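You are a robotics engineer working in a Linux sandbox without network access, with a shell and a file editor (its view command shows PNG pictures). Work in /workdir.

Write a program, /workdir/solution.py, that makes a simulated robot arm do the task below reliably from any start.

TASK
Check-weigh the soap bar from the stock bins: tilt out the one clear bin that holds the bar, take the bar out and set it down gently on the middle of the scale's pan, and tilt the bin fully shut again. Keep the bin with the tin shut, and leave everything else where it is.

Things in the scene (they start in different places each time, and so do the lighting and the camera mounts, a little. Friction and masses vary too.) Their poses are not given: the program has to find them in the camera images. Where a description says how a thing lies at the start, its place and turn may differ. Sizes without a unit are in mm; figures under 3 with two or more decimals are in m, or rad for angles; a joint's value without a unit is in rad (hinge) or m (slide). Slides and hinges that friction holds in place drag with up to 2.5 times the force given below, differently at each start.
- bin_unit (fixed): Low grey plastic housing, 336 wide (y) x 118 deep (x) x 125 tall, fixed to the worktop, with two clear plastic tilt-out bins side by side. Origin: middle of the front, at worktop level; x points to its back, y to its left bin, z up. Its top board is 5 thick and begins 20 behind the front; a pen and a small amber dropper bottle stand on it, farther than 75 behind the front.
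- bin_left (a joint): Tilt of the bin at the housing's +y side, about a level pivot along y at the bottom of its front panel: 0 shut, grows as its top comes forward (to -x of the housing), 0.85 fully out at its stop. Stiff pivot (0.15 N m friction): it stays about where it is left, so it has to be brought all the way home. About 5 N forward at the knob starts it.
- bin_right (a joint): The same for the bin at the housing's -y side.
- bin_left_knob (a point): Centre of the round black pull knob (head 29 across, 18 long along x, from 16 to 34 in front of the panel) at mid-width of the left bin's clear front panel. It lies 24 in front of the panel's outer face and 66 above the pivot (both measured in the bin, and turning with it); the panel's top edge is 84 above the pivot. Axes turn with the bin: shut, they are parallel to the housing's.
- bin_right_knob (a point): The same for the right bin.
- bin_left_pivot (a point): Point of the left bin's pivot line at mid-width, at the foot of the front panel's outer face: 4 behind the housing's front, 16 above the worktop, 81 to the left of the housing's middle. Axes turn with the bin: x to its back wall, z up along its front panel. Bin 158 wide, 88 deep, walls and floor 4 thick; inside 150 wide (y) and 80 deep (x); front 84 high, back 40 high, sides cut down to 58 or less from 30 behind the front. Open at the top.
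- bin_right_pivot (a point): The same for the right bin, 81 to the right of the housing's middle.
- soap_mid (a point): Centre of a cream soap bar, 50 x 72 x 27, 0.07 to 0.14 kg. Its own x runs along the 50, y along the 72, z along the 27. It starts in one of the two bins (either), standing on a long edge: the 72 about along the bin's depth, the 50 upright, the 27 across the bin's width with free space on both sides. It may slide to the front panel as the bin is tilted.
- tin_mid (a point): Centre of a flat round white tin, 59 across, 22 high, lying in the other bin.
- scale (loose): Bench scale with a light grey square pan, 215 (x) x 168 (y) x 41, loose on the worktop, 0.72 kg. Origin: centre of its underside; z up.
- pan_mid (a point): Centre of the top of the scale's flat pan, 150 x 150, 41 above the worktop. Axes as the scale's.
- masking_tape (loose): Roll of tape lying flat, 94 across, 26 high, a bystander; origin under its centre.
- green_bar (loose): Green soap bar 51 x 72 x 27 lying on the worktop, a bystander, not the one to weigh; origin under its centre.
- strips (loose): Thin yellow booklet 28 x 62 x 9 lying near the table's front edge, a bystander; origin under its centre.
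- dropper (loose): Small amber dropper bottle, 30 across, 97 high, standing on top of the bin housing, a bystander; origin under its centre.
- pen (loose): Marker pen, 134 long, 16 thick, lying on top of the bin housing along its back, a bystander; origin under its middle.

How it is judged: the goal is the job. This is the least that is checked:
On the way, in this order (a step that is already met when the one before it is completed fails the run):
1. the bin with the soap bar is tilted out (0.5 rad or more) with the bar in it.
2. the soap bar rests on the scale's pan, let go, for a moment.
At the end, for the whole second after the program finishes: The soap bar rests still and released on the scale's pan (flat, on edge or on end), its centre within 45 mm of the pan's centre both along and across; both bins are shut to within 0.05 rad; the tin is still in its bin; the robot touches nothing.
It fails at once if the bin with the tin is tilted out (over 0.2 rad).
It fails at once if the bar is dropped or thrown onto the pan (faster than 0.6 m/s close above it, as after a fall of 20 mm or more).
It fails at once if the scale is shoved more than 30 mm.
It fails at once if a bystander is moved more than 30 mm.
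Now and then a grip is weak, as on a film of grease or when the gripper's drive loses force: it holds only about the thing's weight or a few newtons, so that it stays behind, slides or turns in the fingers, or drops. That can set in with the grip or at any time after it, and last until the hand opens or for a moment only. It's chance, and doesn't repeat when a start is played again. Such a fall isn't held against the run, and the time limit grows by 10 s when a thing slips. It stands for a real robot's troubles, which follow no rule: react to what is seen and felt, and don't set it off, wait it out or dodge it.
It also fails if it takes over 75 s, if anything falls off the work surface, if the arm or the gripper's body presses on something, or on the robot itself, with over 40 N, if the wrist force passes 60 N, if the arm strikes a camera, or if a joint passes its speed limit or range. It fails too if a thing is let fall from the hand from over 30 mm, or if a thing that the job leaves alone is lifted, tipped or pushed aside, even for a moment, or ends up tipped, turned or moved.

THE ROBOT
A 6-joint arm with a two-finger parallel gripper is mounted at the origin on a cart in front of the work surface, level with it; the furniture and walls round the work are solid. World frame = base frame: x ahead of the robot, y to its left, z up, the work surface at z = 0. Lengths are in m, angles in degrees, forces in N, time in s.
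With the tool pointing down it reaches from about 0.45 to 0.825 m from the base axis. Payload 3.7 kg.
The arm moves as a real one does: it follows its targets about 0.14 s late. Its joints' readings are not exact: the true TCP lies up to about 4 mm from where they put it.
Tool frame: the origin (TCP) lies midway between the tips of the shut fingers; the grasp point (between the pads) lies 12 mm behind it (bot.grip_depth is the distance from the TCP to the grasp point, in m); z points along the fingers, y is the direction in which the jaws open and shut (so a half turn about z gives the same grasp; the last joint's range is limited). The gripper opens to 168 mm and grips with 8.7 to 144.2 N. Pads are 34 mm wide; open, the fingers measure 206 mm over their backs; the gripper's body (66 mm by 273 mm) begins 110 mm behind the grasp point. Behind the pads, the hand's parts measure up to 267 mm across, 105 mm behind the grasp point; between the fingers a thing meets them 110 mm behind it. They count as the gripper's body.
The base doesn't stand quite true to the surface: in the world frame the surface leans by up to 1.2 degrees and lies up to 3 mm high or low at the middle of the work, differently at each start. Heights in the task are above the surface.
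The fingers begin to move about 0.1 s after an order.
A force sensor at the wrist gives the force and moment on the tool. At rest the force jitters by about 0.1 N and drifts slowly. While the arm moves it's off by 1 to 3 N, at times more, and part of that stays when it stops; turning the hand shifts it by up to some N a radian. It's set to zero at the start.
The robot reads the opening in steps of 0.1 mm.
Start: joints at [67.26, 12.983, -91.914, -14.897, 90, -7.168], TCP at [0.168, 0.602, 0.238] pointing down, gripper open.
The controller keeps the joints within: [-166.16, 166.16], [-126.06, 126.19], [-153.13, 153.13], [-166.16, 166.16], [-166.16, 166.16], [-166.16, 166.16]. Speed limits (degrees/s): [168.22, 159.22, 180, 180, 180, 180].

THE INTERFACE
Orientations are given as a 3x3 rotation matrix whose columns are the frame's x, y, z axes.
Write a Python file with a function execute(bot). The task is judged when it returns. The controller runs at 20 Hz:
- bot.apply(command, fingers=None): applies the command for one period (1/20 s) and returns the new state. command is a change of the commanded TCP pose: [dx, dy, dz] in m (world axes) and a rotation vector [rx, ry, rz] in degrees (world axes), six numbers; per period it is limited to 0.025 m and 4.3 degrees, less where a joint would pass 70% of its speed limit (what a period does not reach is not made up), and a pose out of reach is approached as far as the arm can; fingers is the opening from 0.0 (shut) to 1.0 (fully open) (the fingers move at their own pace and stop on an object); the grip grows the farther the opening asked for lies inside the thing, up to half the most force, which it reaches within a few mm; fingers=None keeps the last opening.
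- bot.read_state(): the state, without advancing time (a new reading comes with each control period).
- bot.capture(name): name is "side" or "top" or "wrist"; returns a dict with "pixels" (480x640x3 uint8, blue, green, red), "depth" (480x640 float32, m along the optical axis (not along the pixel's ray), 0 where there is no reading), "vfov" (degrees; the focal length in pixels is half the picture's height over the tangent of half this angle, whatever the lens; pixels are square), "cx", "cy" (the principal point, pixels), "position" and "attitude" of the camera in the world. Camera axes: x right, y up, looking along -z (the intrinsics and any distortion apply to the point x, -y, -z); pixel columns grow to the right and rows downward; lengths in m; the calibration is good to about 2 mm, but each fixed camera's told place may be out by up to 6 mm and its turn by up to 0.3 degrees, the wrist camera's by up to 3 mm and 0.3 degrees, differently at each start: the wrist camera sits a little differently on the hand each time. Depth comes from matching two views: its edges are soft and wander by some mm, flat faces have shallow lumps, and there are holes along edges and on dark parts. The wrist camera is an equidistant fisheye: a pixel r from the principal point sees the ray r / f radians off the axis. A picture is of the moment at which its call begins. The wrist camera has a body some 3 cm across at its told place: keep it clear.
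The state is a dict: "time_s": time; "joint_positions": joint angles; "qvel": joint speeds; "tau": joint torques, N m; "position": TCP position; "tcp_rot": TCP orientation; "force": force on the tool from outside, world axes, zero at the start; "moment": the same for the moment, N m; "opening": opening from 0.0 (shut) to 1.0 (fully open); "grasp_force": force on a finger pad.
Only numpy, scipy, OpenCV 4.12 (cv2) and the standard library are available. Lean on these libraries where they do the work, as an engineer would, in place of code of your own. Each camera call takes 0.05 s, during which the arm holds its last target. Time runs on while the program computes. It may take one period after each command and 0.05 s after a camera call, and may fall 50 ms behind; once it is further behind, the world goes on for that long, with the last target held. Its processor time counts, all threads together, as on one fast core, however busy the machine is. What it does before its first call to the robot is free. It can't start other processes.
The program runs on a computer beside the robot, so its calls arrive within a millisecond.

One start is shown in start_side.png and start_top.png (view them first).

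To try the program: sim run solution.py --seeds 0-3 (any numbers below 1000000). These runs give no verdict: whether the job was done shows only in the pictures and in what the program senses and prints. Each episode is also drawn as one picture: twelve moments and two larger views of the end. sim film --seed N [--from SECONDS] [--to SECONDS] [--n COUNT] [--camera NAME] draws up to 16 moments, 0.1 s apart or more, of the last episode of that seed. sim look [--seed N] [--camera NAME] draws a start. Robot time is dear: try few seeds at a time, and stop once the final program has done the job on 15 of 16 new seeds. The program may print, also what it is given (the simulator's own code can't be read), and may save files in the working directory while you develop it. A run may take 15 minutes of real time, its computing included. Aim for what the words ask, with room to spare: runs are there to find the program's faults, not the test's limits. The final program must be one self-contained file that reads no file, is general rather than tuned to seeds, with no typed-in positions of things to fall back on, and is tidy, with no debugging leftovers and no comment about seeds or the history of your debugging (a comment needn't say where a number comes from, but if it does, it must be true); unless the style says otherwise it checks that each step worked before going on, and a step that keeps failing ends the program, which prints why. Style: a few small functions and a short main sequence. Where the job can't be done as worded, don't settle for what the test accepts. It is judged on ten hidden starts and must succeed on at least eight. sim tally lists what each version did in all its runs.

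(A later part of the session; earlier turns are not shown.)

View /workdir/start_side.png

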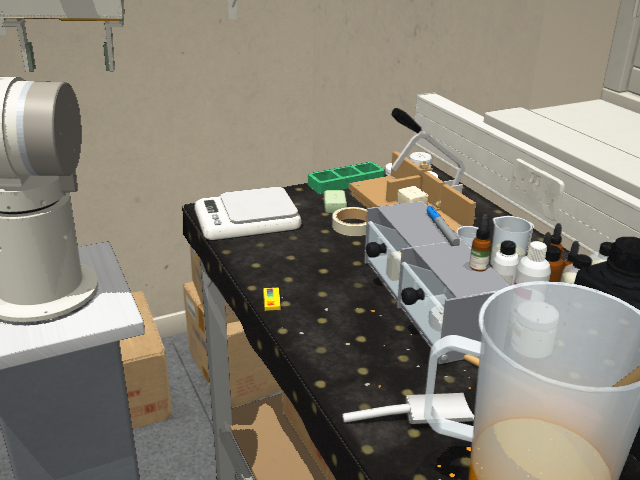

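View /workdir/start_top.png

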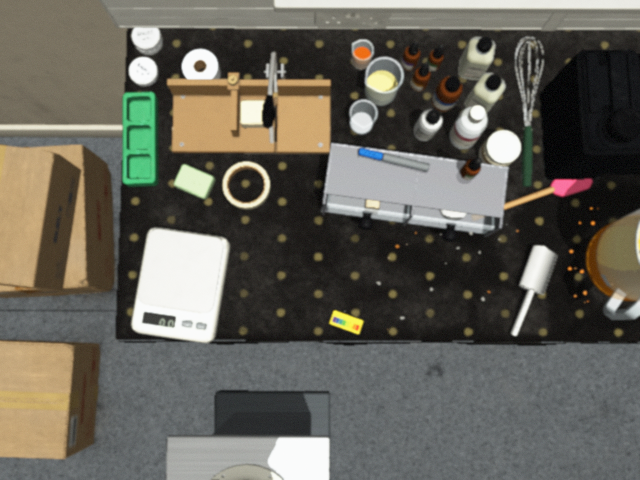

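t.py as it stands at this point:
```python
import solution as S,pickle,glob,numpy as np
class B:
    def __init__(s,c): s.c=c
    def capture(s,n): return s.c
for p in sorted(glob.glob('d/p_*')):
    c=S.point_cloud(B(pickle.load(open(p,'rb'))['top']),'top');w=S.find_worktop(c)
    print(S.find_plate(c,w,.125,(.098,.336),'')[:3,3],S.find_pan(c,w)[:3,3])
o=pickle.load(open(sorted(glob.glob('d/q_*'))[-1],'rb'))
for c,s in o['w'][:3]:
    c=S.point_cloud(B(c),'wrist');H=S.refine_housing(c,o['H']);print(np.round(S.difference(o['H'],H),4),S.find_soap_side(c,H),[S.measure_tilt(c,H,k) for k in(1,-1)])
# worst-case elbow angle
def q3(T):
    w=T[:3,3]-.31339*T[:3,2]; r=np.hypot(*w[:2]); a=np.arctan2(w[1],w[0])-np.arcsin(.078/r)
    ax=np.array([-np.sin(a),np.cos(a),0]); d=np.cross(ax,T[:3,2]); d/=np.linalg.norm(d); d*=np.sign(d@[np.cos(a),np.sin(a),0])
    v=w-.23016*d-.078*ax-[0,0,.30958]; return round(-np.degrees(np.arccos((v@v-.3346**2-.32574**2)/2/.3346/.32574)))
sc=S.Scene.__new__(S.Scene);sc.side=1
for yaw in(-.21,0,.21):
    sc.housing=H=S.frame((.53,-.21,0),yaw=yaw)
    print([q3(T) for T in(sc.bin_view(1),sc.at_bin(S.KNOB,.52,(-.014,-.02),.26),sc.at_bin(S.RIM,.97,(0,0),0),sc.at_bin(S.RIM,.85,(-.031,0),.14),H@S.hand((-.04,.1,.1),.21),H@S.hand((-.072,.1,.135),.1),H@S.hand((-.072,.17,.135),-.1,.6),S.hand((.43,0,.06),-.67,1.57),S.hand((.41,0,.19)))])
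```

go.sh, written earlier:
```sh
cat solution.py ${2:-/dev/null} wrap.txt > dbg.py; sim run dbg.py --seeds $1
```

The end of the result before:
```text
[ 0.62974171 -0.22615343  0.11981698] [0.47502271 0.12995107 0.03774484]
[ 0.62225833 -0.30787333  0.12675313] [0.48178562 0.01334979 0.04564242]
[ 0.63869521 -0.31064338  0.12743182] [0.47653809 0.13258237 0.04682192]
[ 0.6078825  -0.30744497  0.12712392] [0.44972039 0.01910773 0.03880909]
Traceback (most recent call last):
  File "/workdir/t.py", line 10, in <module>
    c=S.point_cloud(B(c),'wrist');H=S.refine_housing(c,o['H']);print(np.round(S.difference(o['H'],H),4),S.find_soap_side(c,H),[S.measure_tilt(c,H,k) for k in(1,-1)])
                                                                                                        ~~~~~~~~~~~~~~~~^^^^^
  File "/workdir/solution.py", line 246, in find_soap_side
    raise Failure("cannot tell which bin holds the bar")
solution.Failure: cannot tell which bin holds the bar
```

```bash
cd /workdir; sed -i "s/o\['w'\]\[:3\]/o['w'][1:3]/" t.py; python3 t.py | tail -5; bash go.sh 0
```

```text
[-0.     -0.0024 -0.0018 -0.0001  0.     -0.0059] -1 [np.float64(0.028370412208890035), np.float64(0.02930686269038482)]
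[ 0.0002 -0.0028 -0.0027 -0.0001  0.     -0.0059] -1 [np.float64(0.031768814734735626), np.float64(0.03248002782784461)]
[-143, -148, -132, -145, -139, -135, -120, -137, -134]
[-144, -150, -134, -147, -142, -138, -128, -137, -134]
[-144, -150, -136, -148, -144, -140, -134, -137, -134]
seed 0: ran (47.33 s, 0.17 s of it while the program computed)
  peaks (forces smoothed over 0.04 s; joint_speed as a share of its limit): {'wrist_N': 41.08, 'joint_speed': 0.35}
  printed:
    the bar is in the right bin
    bin tilted to 0.48 rad
    bin tilted to 0.65 rad
    bin tilted to 0.81 rad
    bar's top at [-2.  2. 50.] mm from the pan's middle
    bin at 0.815 rad
    bin at 0.028 rad
    done
    tag 58039 min q3 -134.9
seed 0 drawn, picture: /workdir/pics/film_7_0.png
1 run
```

View /workdir/pics/film_7_0.png

```bash
cd /workdir; cat > lg.py <<'E'
import pickle,sys,numpy as np
np.set_printoptions(suppress=True,linewidth=200)
log,caps=pickle.load(open('d/r_%s.pkl'%sys.argv[1],'rb'))
if len(sys.argv)>2:
    a,b=map(float,sys.argv[2:4]);k=int(sys.argv[4]) if len(sys.argv)>4 else 1
    for s,c,f,n in log[::k]:
        if a<=s['time_s']<=b: print('%.2f'%s['time_s'],np.round(s['position']*1000,1),np.round(s['force'],1),'%.1f %.1f'%(s['opening']*168,s['grasp_force']),'/'.join(n[-4:-1]))
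else:
    import itertools
    for n,g in itertools.groupby(log,lambda l:[x for x in l[3] if x not in('step','wait')][:4]):
        g=[l[0] for l in g];F=np.array([s['force'] for s in g]);s=g[-1]
        print('%.2f'%s['time_s'],'/'.join(n),np.round(s['position']*1000),'Fmax',np.round(F[np.argmax(np.linalg.norm(F,axis=1))],1),'gap %.1f %.1f'%(s['opening']*168,s['grasp_force']))
E
python3 lg.py 58039; python3 lg.py 58039 7 20 2
```

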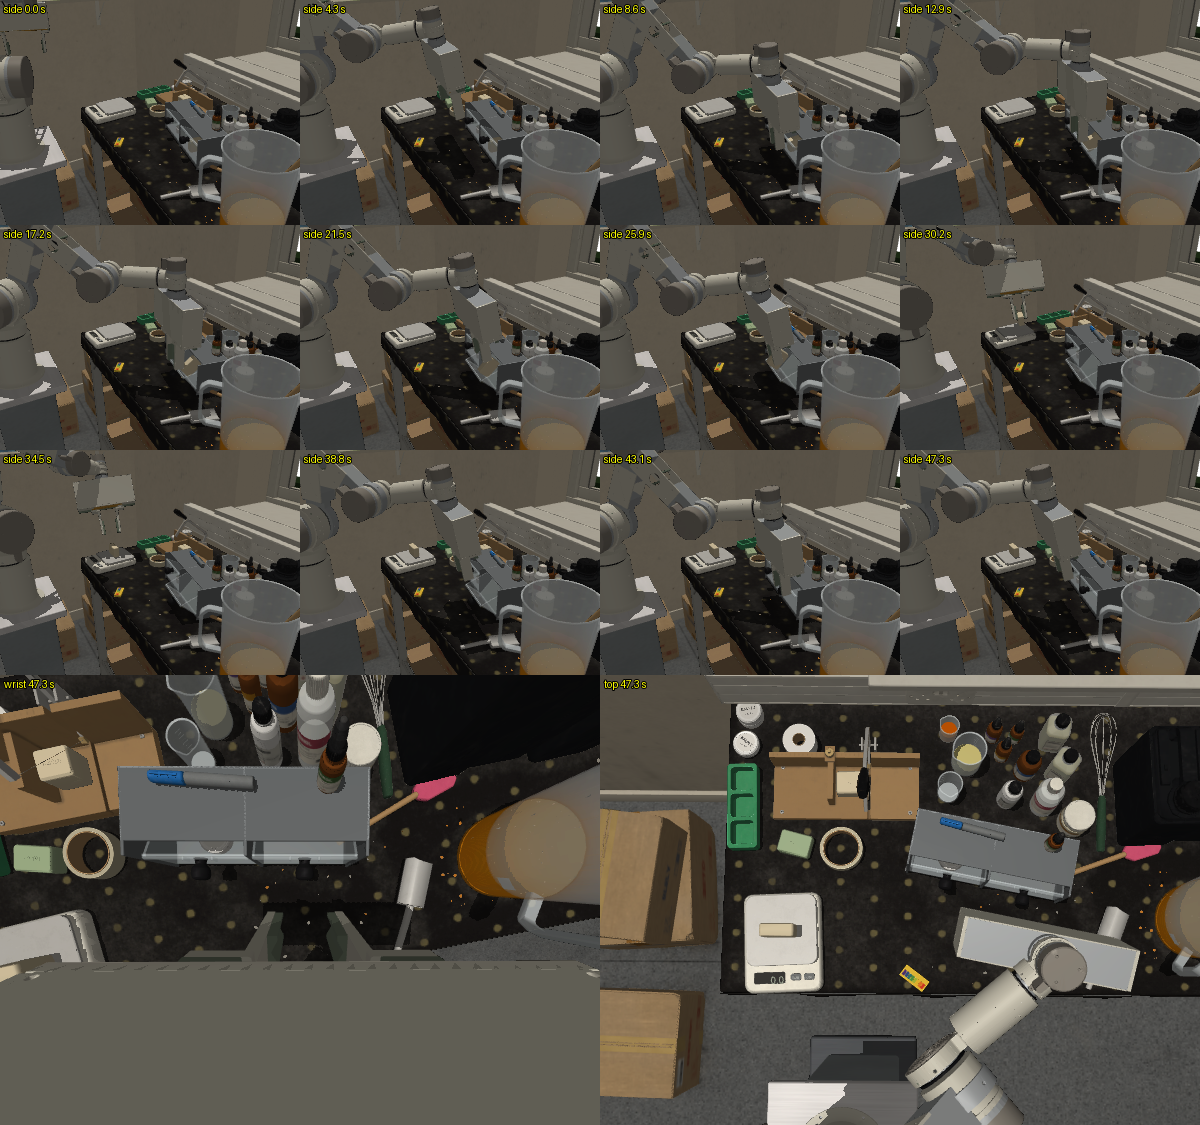

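```text
2.50 __init__/look/travel/move [456. 134. 190.] Fmax [-1.1  3.7  1. ] gap 168.0 0.0
2.65 __init__/look/travel [456. 134. 191.] Fmax [ 0.8 -0.3 -0.1] gap 168.0 0.0
4.70 __init__/look/travel/move [ 488. -280.  162.] Fmax [ 0.7 -2.9 -1.3] gap 168.0 0.0
4.85 __init__/look/travel [ 488. -280.  163.] Fmax [ 0.4 -0.8  0.6] gap 168.0 0.0
5.97 tilt_out/pull_knob/travel/move [ 518. -368.  110.] Fmax [ 1.7 -3.2  0. ] gap 52.2 0.0
6.12 tilt_out/pull_knob/travel [ 518. -369.  112.] Fmax [ 0.4 -0.2 -0.1] gap 52.0 0.0
7.27 tilt_out/pull_knob/move [ 523. -369.   68.] Fmax [ 0.9 -1.   0.7] gap 52.0 0.0
7.82 tilt_out/pull_knob/fingers [ 523. -371.   68.] Fmax [  6.9 -11.2  -9.6] gap 27.7 26.9
9.57 tilt_out/pull_knob/move [ 498. -365.   47.] Fmax [ 17.1 -15.5 -14.1] gap 27.6 26.9
10.12 tilt_out/pull_knob/fingers [ 497. -364.   45.] Fmax [ 13.  -14.5  -5.2] gap 52.0 0.0
10.92 tilt_out/pull_knob/travel/move [ 482. -362.   73.] Fmax [ 0.2 -1.   2.4] gap 52.0 0.0
11.07 tilt_out/pull_knob/travel [ 482. -361.   72.] Fmax [ 0.6 -0.6 -0.2] gap 52.0 0.0
11.92 tilt_out/look/travel/move [ 468. -359.  160.] Fmax [ 1.3 -1.6  3.7] gap 52.0 0.0
12.07 tilt_out/look/travel [ 466. -358.  157.] Fmax [ 0.3 -1.1 -0.7] gap 52.0 0.0
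12.92 tilt_out/press_rim/travel/move [ 517. -368.   99.] Fmax [-2.9  1.3  1.7] gap 52.0 0.0
13.07 tilt_out/press_rim/travel [ 517. -369.  103.] Fmax [ 0.9 -1.2 -0.2] gap 52.0 0.0
15.17 tilt_out/press_rim/move [ 504. -366.   81.] Fmax [-7.9  2.3 18.2] gap 52.0 6.0
16.22 tilt_out/look/travel/move [ 467. -360.  159.] Fmax [-11.6   5.5  13.4] gap 52.0 0.0
16.37 tilt_out/look/travel [ 467. -359.  158.] Fmax [ 0.3 -0.9  0.3] gap 52.0 0.0
17.22 tilt_out/press_rim/travel/move [ 504. -364.   90.] Fmax [ 2.  -2.  -1.6] gap 52.0 0.0
17.37 tilt_out/press_rim/travel [ 504. -366.   94.] Fmax [ 0.4 -0.9 -0.1] gap 52.0 0.0
19.42 tilt_out/press_rim/move [ 494. -364.   71.] Fmax [-4.7  5.8 25.5] gap 52.0 8.5
20.52 tilt_out/look/travel/move [ 466. -360.  158.] Fmax [-7.   7.  16.4] gap 52.0 0.0
20.67 tilt_out/look/travel [ 466. -359.  158.] Fmax [ 0.9 -0.3 -0. ] gap 52.0 0.0
21.77 weigh/take_from_bin/grasp/travel [ 544. -364.  113.] Fmax [ 2.1 -1.7  1.6] gap 52.7 0.0
22.12 weigh/take_from_bin/grasp/fingers [ 544. -365.  114.] Fmax [ 0.8 -0.   0.4] gap 52.7 0.0
23.72 weigh/take_from_bin/grasp/move [ 557. -366.   54.] Fmax [-0.4 -0.5  1.3] gap 52.7 0.0
24.17 weigh/take_from_bin/grasp/fingers [ 557. -366.   54.] Fmax [-2.8  1.5  4.8] gap 26.8 72.1
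25.82 weigh/take_from_bin/move [ 514. -358.   97.] Fmax [-3.2  1.9  6. ] gap 26.8 72.1
28.37 weigh/take_from_bin/travel/move [ 527. -115.  135.] Fmax [ 2.9 -1.7 -0.7] gap 26.8 72.1
28.52 weigh/take_from_bin/travel [ 527. -116.  135.] Fmax [ 0.6 -0.1 -1.2] gap 26.8 72.1
31.07 weigh/set_down/travel/move [467. 124.  79.] Fmax [-1.1  2.2 -2.9] gap 26.8 72.1
31.22 weigh/set_down/travel [468. 124.  79.] Fmax [-0.1 -0.1 -1.6] gap 26.8 72.1
32.97 weigh/set_down/move [468. 123.  65.] Fmax [-1.8  2.1 12. ] gap 26.8 72.1
33.52 weigh/fingers [467. 124.  65.] Fmax [-1.7  0.2  7.6] gap 54.6 0.0
36.27 weigh/look/travel/move [447. 132. 190.] Fmax [-1.   0.2  3.5] gap 54.6 0.0
36.42 weigh/look/travel [447. 132. 190.] Fmax [ 0.5 -0.4 -0.3] gap 54.6 0.0
38.77 shut/look/travel/move [ 465. -358.  157.] Fmax [ 0.  -3.3  1.5] gap 54.6 0.0
38.92 shut/look/travel [ 466. -359.  158.] Fmax [ 0.7 -0.4  0.2] gap 54.6 0.0
40.27 shut/push_shut/travel/move [ 467. -358.   49.] Fmax [2.3 0.6 0.4] gap 52.0 0.0
40.42 shut/push_shut/travel [ 467. -358.   50.] Fmax [ 0.5 -0.3  0.1] gap 52.0 0.0
44.12 shut/push_shut/move [ 540. -373.   82.] Fmax [-30.   16.2  23.1] gap 52.0 15.5
44.62 shut/push_shut/travel/move [ 528. -371.   93.] Fmax [-26.8  14.2  20.5] gap 52.0 0.0
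44.77 shut/push_shut/travel [ 527. -370.   91.] Fmax [ 0.5 -0.4 -0.5] gap 52.0 0.0
45.77 shut/look/travel/move [ 466. -360.  159.] Fmax [ 5.9 -1.4  4.3] gap 52.0 0.0
45.92 shut/look/travel [ 466. -359.  157.] Fmax [ 0.2 -0.6  0.1] gap 52.0 0.0
7.07 [ 522.2 -369.2   70.2] [ 0.1 -0.5 -0.1] 52.0 0.0 tilt_out/pull_knob/move
7.17 [ 522.6 -369.3   68.1] [0.5 0.1 0.4] 52.0 0.0 tilt_out/pull_knob/move
7.27 [ 522.9 -369.5   67.7] [ 0.3 -0.1 -0.3] 52.0 0.0 tilt_out/pull_knob/move
7.37 [ 523.  -369.6   67.9] [ 0.5 -0.4 -0.1] 52.0 0.0 pull_knob/fingers/wait
7.47 [ 523.  -369.7   67.9] [ 0.6 -0.7 -0.1] 42.4 0.0 pull_knob/fingers/wait
7.57 [ 523.  -369.8   67.9] [ 1.4 -5.3 -2. ] 29.8 3.4 pull_knob/fingers/wait
7.67 [ 522.7 -370.6   68. ] [  7.1 -11.7  -8. ] 27.7 24.0 pull_knob/fingers/wait
7.77 [ 522.7 -370.6   68. ] [  5.2 -10.1  -4.7] 27.7 26.9 pull_knob/fingers/wait
7.87 [ 522.7 -370.6   68. ] [  5.1 -10.1  -4.7] 27.7 27.0 tilt_out/pull_knob/move
7.97 [ 522.8 -370.6   68. ] [ 2.3 -7.7 -1.1] 27.7 26.8 tilt_out/pull_knob/move
8.07 [ 522.8 -370.7   67.9] [ 3.1 -7.2  3.6] 27.6 26.9 tilt_out/pull_knob/move
8.17 [ 521.8 -370.4   67.4] [  6.5 -11.8  -3.5] 27.7 27.0 tilt_out/pull_knob/move
8.27 [ 519.9 -370.    66.5] [  9.1 -13.6  -7.9] 27.7 27.1 tilt_out/pull_knob/move
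8.37 [ 517.7 -369.5   65.2] [  9.2 -14.2  -7.7] 27.7 27.0 tilt_out/pull_knob/move
8.47 [ 515.6 -369.1   63.8] [  8.7 -12.   -4.8] 27.7 27.0 tilt_out/pull_knob/move
8.57 [ 513.6 -368.7   62.4] [  8.9 -10.3  -2.2] 27.7 26.9 tilt_out/pull_knob/move
8.67 [ 511.6 -368.3   60.8] [  8.8 -10.5  -2.6] 27.7 26.9 tilt_out/pull_knob/move
8.77 [ 509.4 -367.8   59.2] [ 17.1 -15.5 -14.1] 27.7 27.2 tilt_out/pull_knob/move
8.87 [ 507.6 -367.5   57.4] [ 10.9 -10.7  -5.4] 27.7 26.9 tilt_out/pull_knob/move
8.97 [ 506.4 -367.3   55.9] [ 1.4 -3.7 10.8] 27.6 26.7 tilt_out/pull_knob/move
9.07 [ 504.7 -366.9   54.1] [ 1.  -3.4 10.6] 27.6 26.8 tilt_out/pull_knob/move
9.17 [ 502.3 -366.3   51.8] [ 10.  -10.2  -1.4] 27.6 27.0 tilt_out/pull_knob/move
9.27 [ 500.1 -365.8   49.6] [ 15.5 -14.3  -7.2] 27.7 27.1 tilt_out/pull_knob/move
9.37 [ 499.  -365.6   48.1] [ 9.6 -9.9 -0.8] 27.7 26.9 tilt_out/pull_knob/move
9.47 [ 498.4 -365.5   47.1] [ 0.8 -4.6  8.3] 27.6 26.8 tilt_out/pull_knob/move
9.57 [ 498.2 -365.5   46.8] [ 5.7 -8.2  2.4] 27.6 26.9 tilt_out/pull_knob/move
9.67 [ 498.2 -365.4   46.9] [ 13.  -14.5  -5.2] 27.7 27.1 pull_knob/fingers/wait
9.77 [ 497.5 -364.2   45.9] [ 0.  -0.2  0.1] 37.3 0.0 pull_knob/fingers/wait
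9.87 [ 497.2 -363.6   45.4] [ 0.4 -0.6  0.1] 49.4 0.0 pull_knob/fingers/wait
9.97 [ 497.2 -363.5   45.3] [ 0.2 -0.7  0.2] 51.6 0.0 pull_knob/fingers/wait
10.07 [ 497.1 -363.6   45.3] [ 0.5 -0.7  0.4] 52.0 0.0 pull_knob/fingers/wait
10.17 [ 497.  -363.7   45.2] [ 0.4 -0.4  0.5] 52.0 0.0 pull_knob/travel/move
10.27 [ 496.6 -363.5   45.2] [ 0.5 -0.8 -0.2] 52.0 0.0 pull_knob/travel/move
10.37 [ 495.2 -363.    46.5] [ 0.7 -1.1 -0.9] 52.0 0.0 pull_knob/travel/move
10.47 [ 492.7 -362.5   50.9] [ 1.4  0.1 -0.9] 52.0 0.0 pull_knob/travel/move
10.57 [ 489.3 -362.3   58.4] [ 0.5 -1.  -0.1] 52.0 0.0 pull_knob/travel/move
10.67 [ 486.2 -362.6   66.8] [ 1.  -1.2  1.9] 52.0 0.0 pull_knob/travel/move
10.77 [ 484.  -362.6   72.2] [-0.5 -0.9  1.4] 52.0 0.0 pull_knob/travel/move
10.87 [ 482.7 -362.1   73.5] [-0.1 -0.7  0.8] 52.0 0.0 pull_knob/travel/move
10.97 [ 482.  -361.4   72.6] [ 0.5 -0.2 -0.4] 52.0 0.0 pull_knob/travel/wait
11.07 [ 481.9 -361.2   72.3] [ 0.6 -0.4 -0.3] 52.0 0.0 pull_knob/travel/wait
11.17 [ 481.7 -361.    71.9] [-0.  -0.5 -0.4] 52.0 0.0 look/travel/move
11.27 [ 480.6 -359.8   72.5] [ 0.  -0.7 -1.4] 52.0 0.0 look/travel/move
11.37 [ 479.8 -358.8   80.4] [-0.1 -1.  -2.3] 52.0 0.0 look/travel/move
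11.47 [ 480.1 -359.1   97.7] [ 0.1 -1.  -3.7] 52.0 0.0 look/travel/move
11.57 [ 480.9 -360.1  122.1] [-0.3 -0.4 -0. ] 52.0 0.0 look/travel/move
11.67 [ 480.2 -360.7  144.6] [ 1.3 -1.6  3.7] 52.0 0.0 look/travel/move
11.77 [ 473.7 -360.1  155.9] [-0.1 -1.2  1.8] 52.0 0.0 look/travel/move
11.87 [ 469.  -359.4  160.1] [-0.7 -0.7  1.4] 52.0 0.0 look/travel/move
11.97 [ 467.  -358.8  158.9] [ 0.6 -0.7 -0.2] 52.0 0.0 look/travel/wait
12.07 [ 466.  -358.4  157. ] [ 0.6 -0.7 -0.5] 52.0 0.0 look/travel/wait
12.22 [ 465.9 -358.7  156.8] [-0.  -0.1  0.3] 52.0 0.0 press_rim/travel/move
12.32 [ 467.3 -360.5  156.2] [-1.2  0.2  0.8] 52.0 0.0 press_rim/travel/move
12.42 [ 473.4 -362.5  151.2] [-2.9  1.3  1.7] 52.0 0.0 press_rim/travel/move
12.52 [ 484.  -364.7  140. ] [-1.5  1.4  0.9] 52.0 0.0 press_rim/travel/move
12.62 [ 497.6 -366.3  124.6] [ 0.5 -0.1  1.3] 52.0 0.0 press_rim/travel/move
12.72 [ 508.5 -366.7  109.8] [ 1.4 -1.6 -1.8] 52.0 0.0 press_rim/travel/move
12.82 [ 514.7 -366.9  101.1] [ 1.7 -1.1 -1.8] 52.0 0.0 press_rim/travel/move
12.92 [ 516.6 -367.6   99.2] [ 1.  -0.8 -1.4] 52.0 0.0 press_rim/travel/move
13.02 [ 517.  -368.8  101.5] [ 0.9 -1.2 -0.2] 52.0 0.0 press_rim/travel/wait
13.12 [ 517.5 -369.3  103.3] [ 0.3 -0.2  0.6] 52.0 0.0 tilt_out/press_rim/move
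13.22 [ 517.5 -369.4  103.5] [ 0.4 -0.5  0. ] 52.0 0.0 tilt_out/press_rim/move
13.32 [ 517.4 -369.3  103.1] [ 0.4 -0.8  0.3] 52.0 0.0 tilt_out/press_rim/move
13.42 [ 517.5 -369.4  102. ] [ 0.2 -0.   0.2] 52.0 0.0 tilt_out/press_rim/move
13.52 [ 517.8 -369.7  100.7] [0.  0.1 0.5] 52.0 0.0 tilt_out/press_rim/move
13.62 [ 517.7 -369.5   98.6] [ 0.2 -0.3 -0.5] 52.0 0.0 tilt_out/press_rim/move
13.72 [ 517.4 -369.3   96.2] [ 0.2 -0.2 -0.3] 52.0 0.0 tilt_out/press_rim/move
13.82 [ 517.3 -369.1   94.1] [ 0.2 -0.9 -0. ] 52.0 0.0 tilt_out/press_rim/move
13.92 [ 517.3 -368.9   92.1] [-0.2 -0.8  0. ] 52.0 0.0 tilt_out/press_rim/move
14.02 [ 517.3 -368.6   90.1] [ 0.3 -0.4  0.3] 52.0 0.0 tilt_out/press_rim/move
14.12 [ 517.1 -368.5   89. ] [ 0.8 -2.   8.1] 52.0 3.8 tilt_out/press_rim/move
14.22 [ 516.4 -368.3   88.6] [ 0.1 -2.  11.3] 52.0 5.6 tilt_out/press_rim/move
14.32 [ 514.8 -368.    87.7] [-0.4 -1.8 10.8] 52.0 5.2 tilt_out/press_rim/move
14.42 [ 513.1 -367.7   86.8] [-0.7 -1.3 11.7] 52.0 5.9 tilt_out/press_rim/move
14.52 [ 511.4 -367.3   85.8] [-1.8 -0.4 13. ] 52.0 6.3 tilt_out/press_rim/move
14.62 [ 509.8 -367.    84.8] [-2.9 -0.3 13.9] 52.0 7.0 tilt_out/press_rim/move
14.72 [ 508.2 -366.7   83.8] [-4.   0.3 15. ] 52.0 7.5 tilt_out/press_rim/move
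14.82 [ 506.6 -366.4   82.6] [-5.3  1.3 16.6] 52.0 8.2 tilt_out/press_rim/move
14.92 [ 505.  -366.    81.5] [-6.5  1.4 17.3] 52.0 8.9 tilt_out/press_rim/move
15.02 [ 503.9 -365.8   80.7] [-8.1  3.3 16.6] 52.0 8.4 press_rim/move/wait
15.12 [ 504.  -365.9   80.8] [-9.5  4.3 11.3] 52.0 5.6 press_rim/move/wait
15.22 [ 504.1 -365.9   80.8] [-11.6   5.5  13.4] 52.0 6.7 look/travel/move
15.32 [ 503.9 -365.8   81. ] [-4.7 -0.   5.5] 52.0 3.1 look/travel/move
15.42 [ 503.4 -364.8   84.2] [-0.  -0.8 -1.5] 52.0 0.0 look/travel/move
15.52 [ 503.5 -364.7   95.7] [-0.6 -0.7 -1.8] 52.0 0.0 look/travel/move
15.62 [ 503.9 -365.1  114.9] [ 2.8 -0.9 -0.8] 52.0 0.0 look/travel/move
15.72 [ 505.7 -365.6  139.2] [ 6.2 -1.8  5.4] 52.0 0.0 look/travel/move
15.82 [ 498.5 -363.9  152.1] [ 2.6 -0.4  2.5] 52.0 0.0 look/travel/move
15.92 [ 483.9 -361.6  155.6] [ 0.1  0.5 -1. ] 52.0 0.0 look/travel/move
16.02 [ 473.7 -360.8  157.9] [-1.8 -0.9  0.4] 52.0 0.0 look/travel/move
16.12 [ 468.1 -360.1  158.6] [-0.8 -0.3  0.5] 52.0 0.0 look/travel/move
16.22 [ 466.6 -359.6  158.5] [-0.1 -0.7  0.3] 52.0 0.0 look/travel/move
16.32 [ 467.  -359.2  158.2] [ 0.4 -0.4  0.3] 52.0 0.0 look/travel/wait
16.47 [ 466.9 -358.8  157.6] [ 0.2 -0.4  0.1] 52.0 0.0 press_rim/travel/move
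16.57 [ 467.  -358.9  156.8] [-0.6  0.2  0.8] 52.0 0.0 press_rim/travel/move
16.67 [ 469.2 -360.5  153.1] [-1.6  0.2  2.3] 52.0 0.0 press_rim/travel/move
16.77 [ 475.5 -362.2  143.5] [-1.9 -0.3  2. ] 52.0 0.0 press_rim/travel/move
16.87 [ 484.8 -363.5  127.6] [ 1.1 -1.5  1.2] 52.0 0.0 press_rim/travel/move
16.97 [ 494.2 -363.6  109.7] [ 1.2 -1.6 -0.6] 52.0 0.0 press_rim/travel/move
17.07 [ 500.4 -363.3   96.2] [ 2.  -2.  -1.6] 52.0 0.0 press_rim/travel/move
17.17 [ 503.2 -363.5   90.5] [ 1.5 -0.3 -1.4] 52.0 0.0 press_rim/travel/move
17.27 [ 503.7 -364.8   91.5] [ 0.4 -0.9 -0.1] 52.0 0.0 press_rim/travel/wait
17.37 [ 504.3 -365.7   93.8] [ 0.5 -0.8  0.1] 52.0 0.0 press_rim/travel/wait
17.47 [ 504.4 -366.    94.5] [ 0.3 -1.  -0.2] 52.0 0.0 tilt_out/press_rim/move
17.57 [ 504.4 -366.1   94.4] [ 0.2 -0.5 -0.5] 52.0 0.0 tilt_out/press_rim/move
17.67 [ 504.2 -365.9   93.4] [-0.3 -0.5 -0.2] 52.0 0.0 tilt_out/press_rim/move
17.77 [ 504.4 -366.2   92.1] [-0.1 -0.3 -0.2] 52.0 0.0 tilt_out/press_rim/move
17.87 [ 504.8 -366.5   90.6] [ 0.6 -0.2  0.2] 52.0 0.0 tilt_out/press_rim/move
17.97 [ 504.7 -366.5   88.5] [ 0.5 -0.   0.7] 52.0 0.0 tilt_out/press_rim/move
18.07 [ 504.5 -366.4   86.2] [0.4 0.2 0.3] 52.0 0.0 tilt_out/press_rim/move
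18.17 [ 504.5 -366.4   84.1] [ 0.5 -0.5 -0.4] 52.0 0.0 tilt_out/press_rim/move
18.27 [ 504.4 -366.4   82.2] [ 0.4 -0.8 -0.2] 52.0 0.0 tilt_out/press_rim/move
18.37 [ 504.1 -366.2   80.8] [ 0.7 -1.7  6.5] 52.0 3.2 tilt_out/press_rim/move
18.47 [ 503.3 -366.    80. ] [-2.9 -0.4 11.5] 52.0 5.8 tilt_out/press_rim/move
18.57 [ 501.7 -365.7   78.8] [-3.9  0.3 12.3] 52.0 5.9 tilt_out/press_rim/move
18.67 [ 500.2 -365.4   77.5] [-4.2  0.2 11.4] 52.0 5.9 tilt_out/press_rim/move
18.77 [ 498.7 -365.1   76.2] [-4.8  0.6 12.2] 52.0 6.0 tilt_out/press_rim/move
18.87 [ 497.2 -364.8   74.8] [-5.3  1.3 12. ] 52.0 6.1 tilt_out/press_rim/move
18.97 [ 495.7 -364.5   73.3] [-5.7  1.2 11.9] 52.0 6.1 tilt_out/press_rim/move
19.07 [ 494.3 -364.2   72. ] [-5.8  0.7 11.2] 52.0 5.7 tilt_out/press_rim/move
19.17 [ 493.7 -364.1   71.2] [-3.8  4.1 20.2] 52.0 9.9 tilt_out/press_rim/move
19.27 [ 493.8 -364.2   71.1] [-6.   7.1 24.7] 52.0 12.4 press_rim/move/wait
19.37 [ 493.8 -364.2   71.3] [-7.6  7.4 18.3] 52.0 9.2 press_rim/move/wait
19.47 [ 493.8 -364.2   71.3] [-7.   7.  16.4] 52.0 8.2 look/travel/move
19.57 [ 493.7 -364.1   71.5] [0.  1.1 8.9] 52.0 4.7 look/travel/move
19.67 [ 492.1 -363.    73.8] [-0.1  0.2 -3.1] 52.0 0.0 look/travel/move
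19.77 [ 491.7 -362.6   84.5] [ 0.3 -0.9 -1.6] 52.0 0.0 look/travel/move
19.87 [ 492.2 -363.1  103.3] [-0.9 -2.1 -3. ] 52.0 0.0 look/travel/move
19.97 [ 493.  -363.8  128. ] [ 1.4 -2.6  0.4] 52.0 0.0 look/travel/move
```

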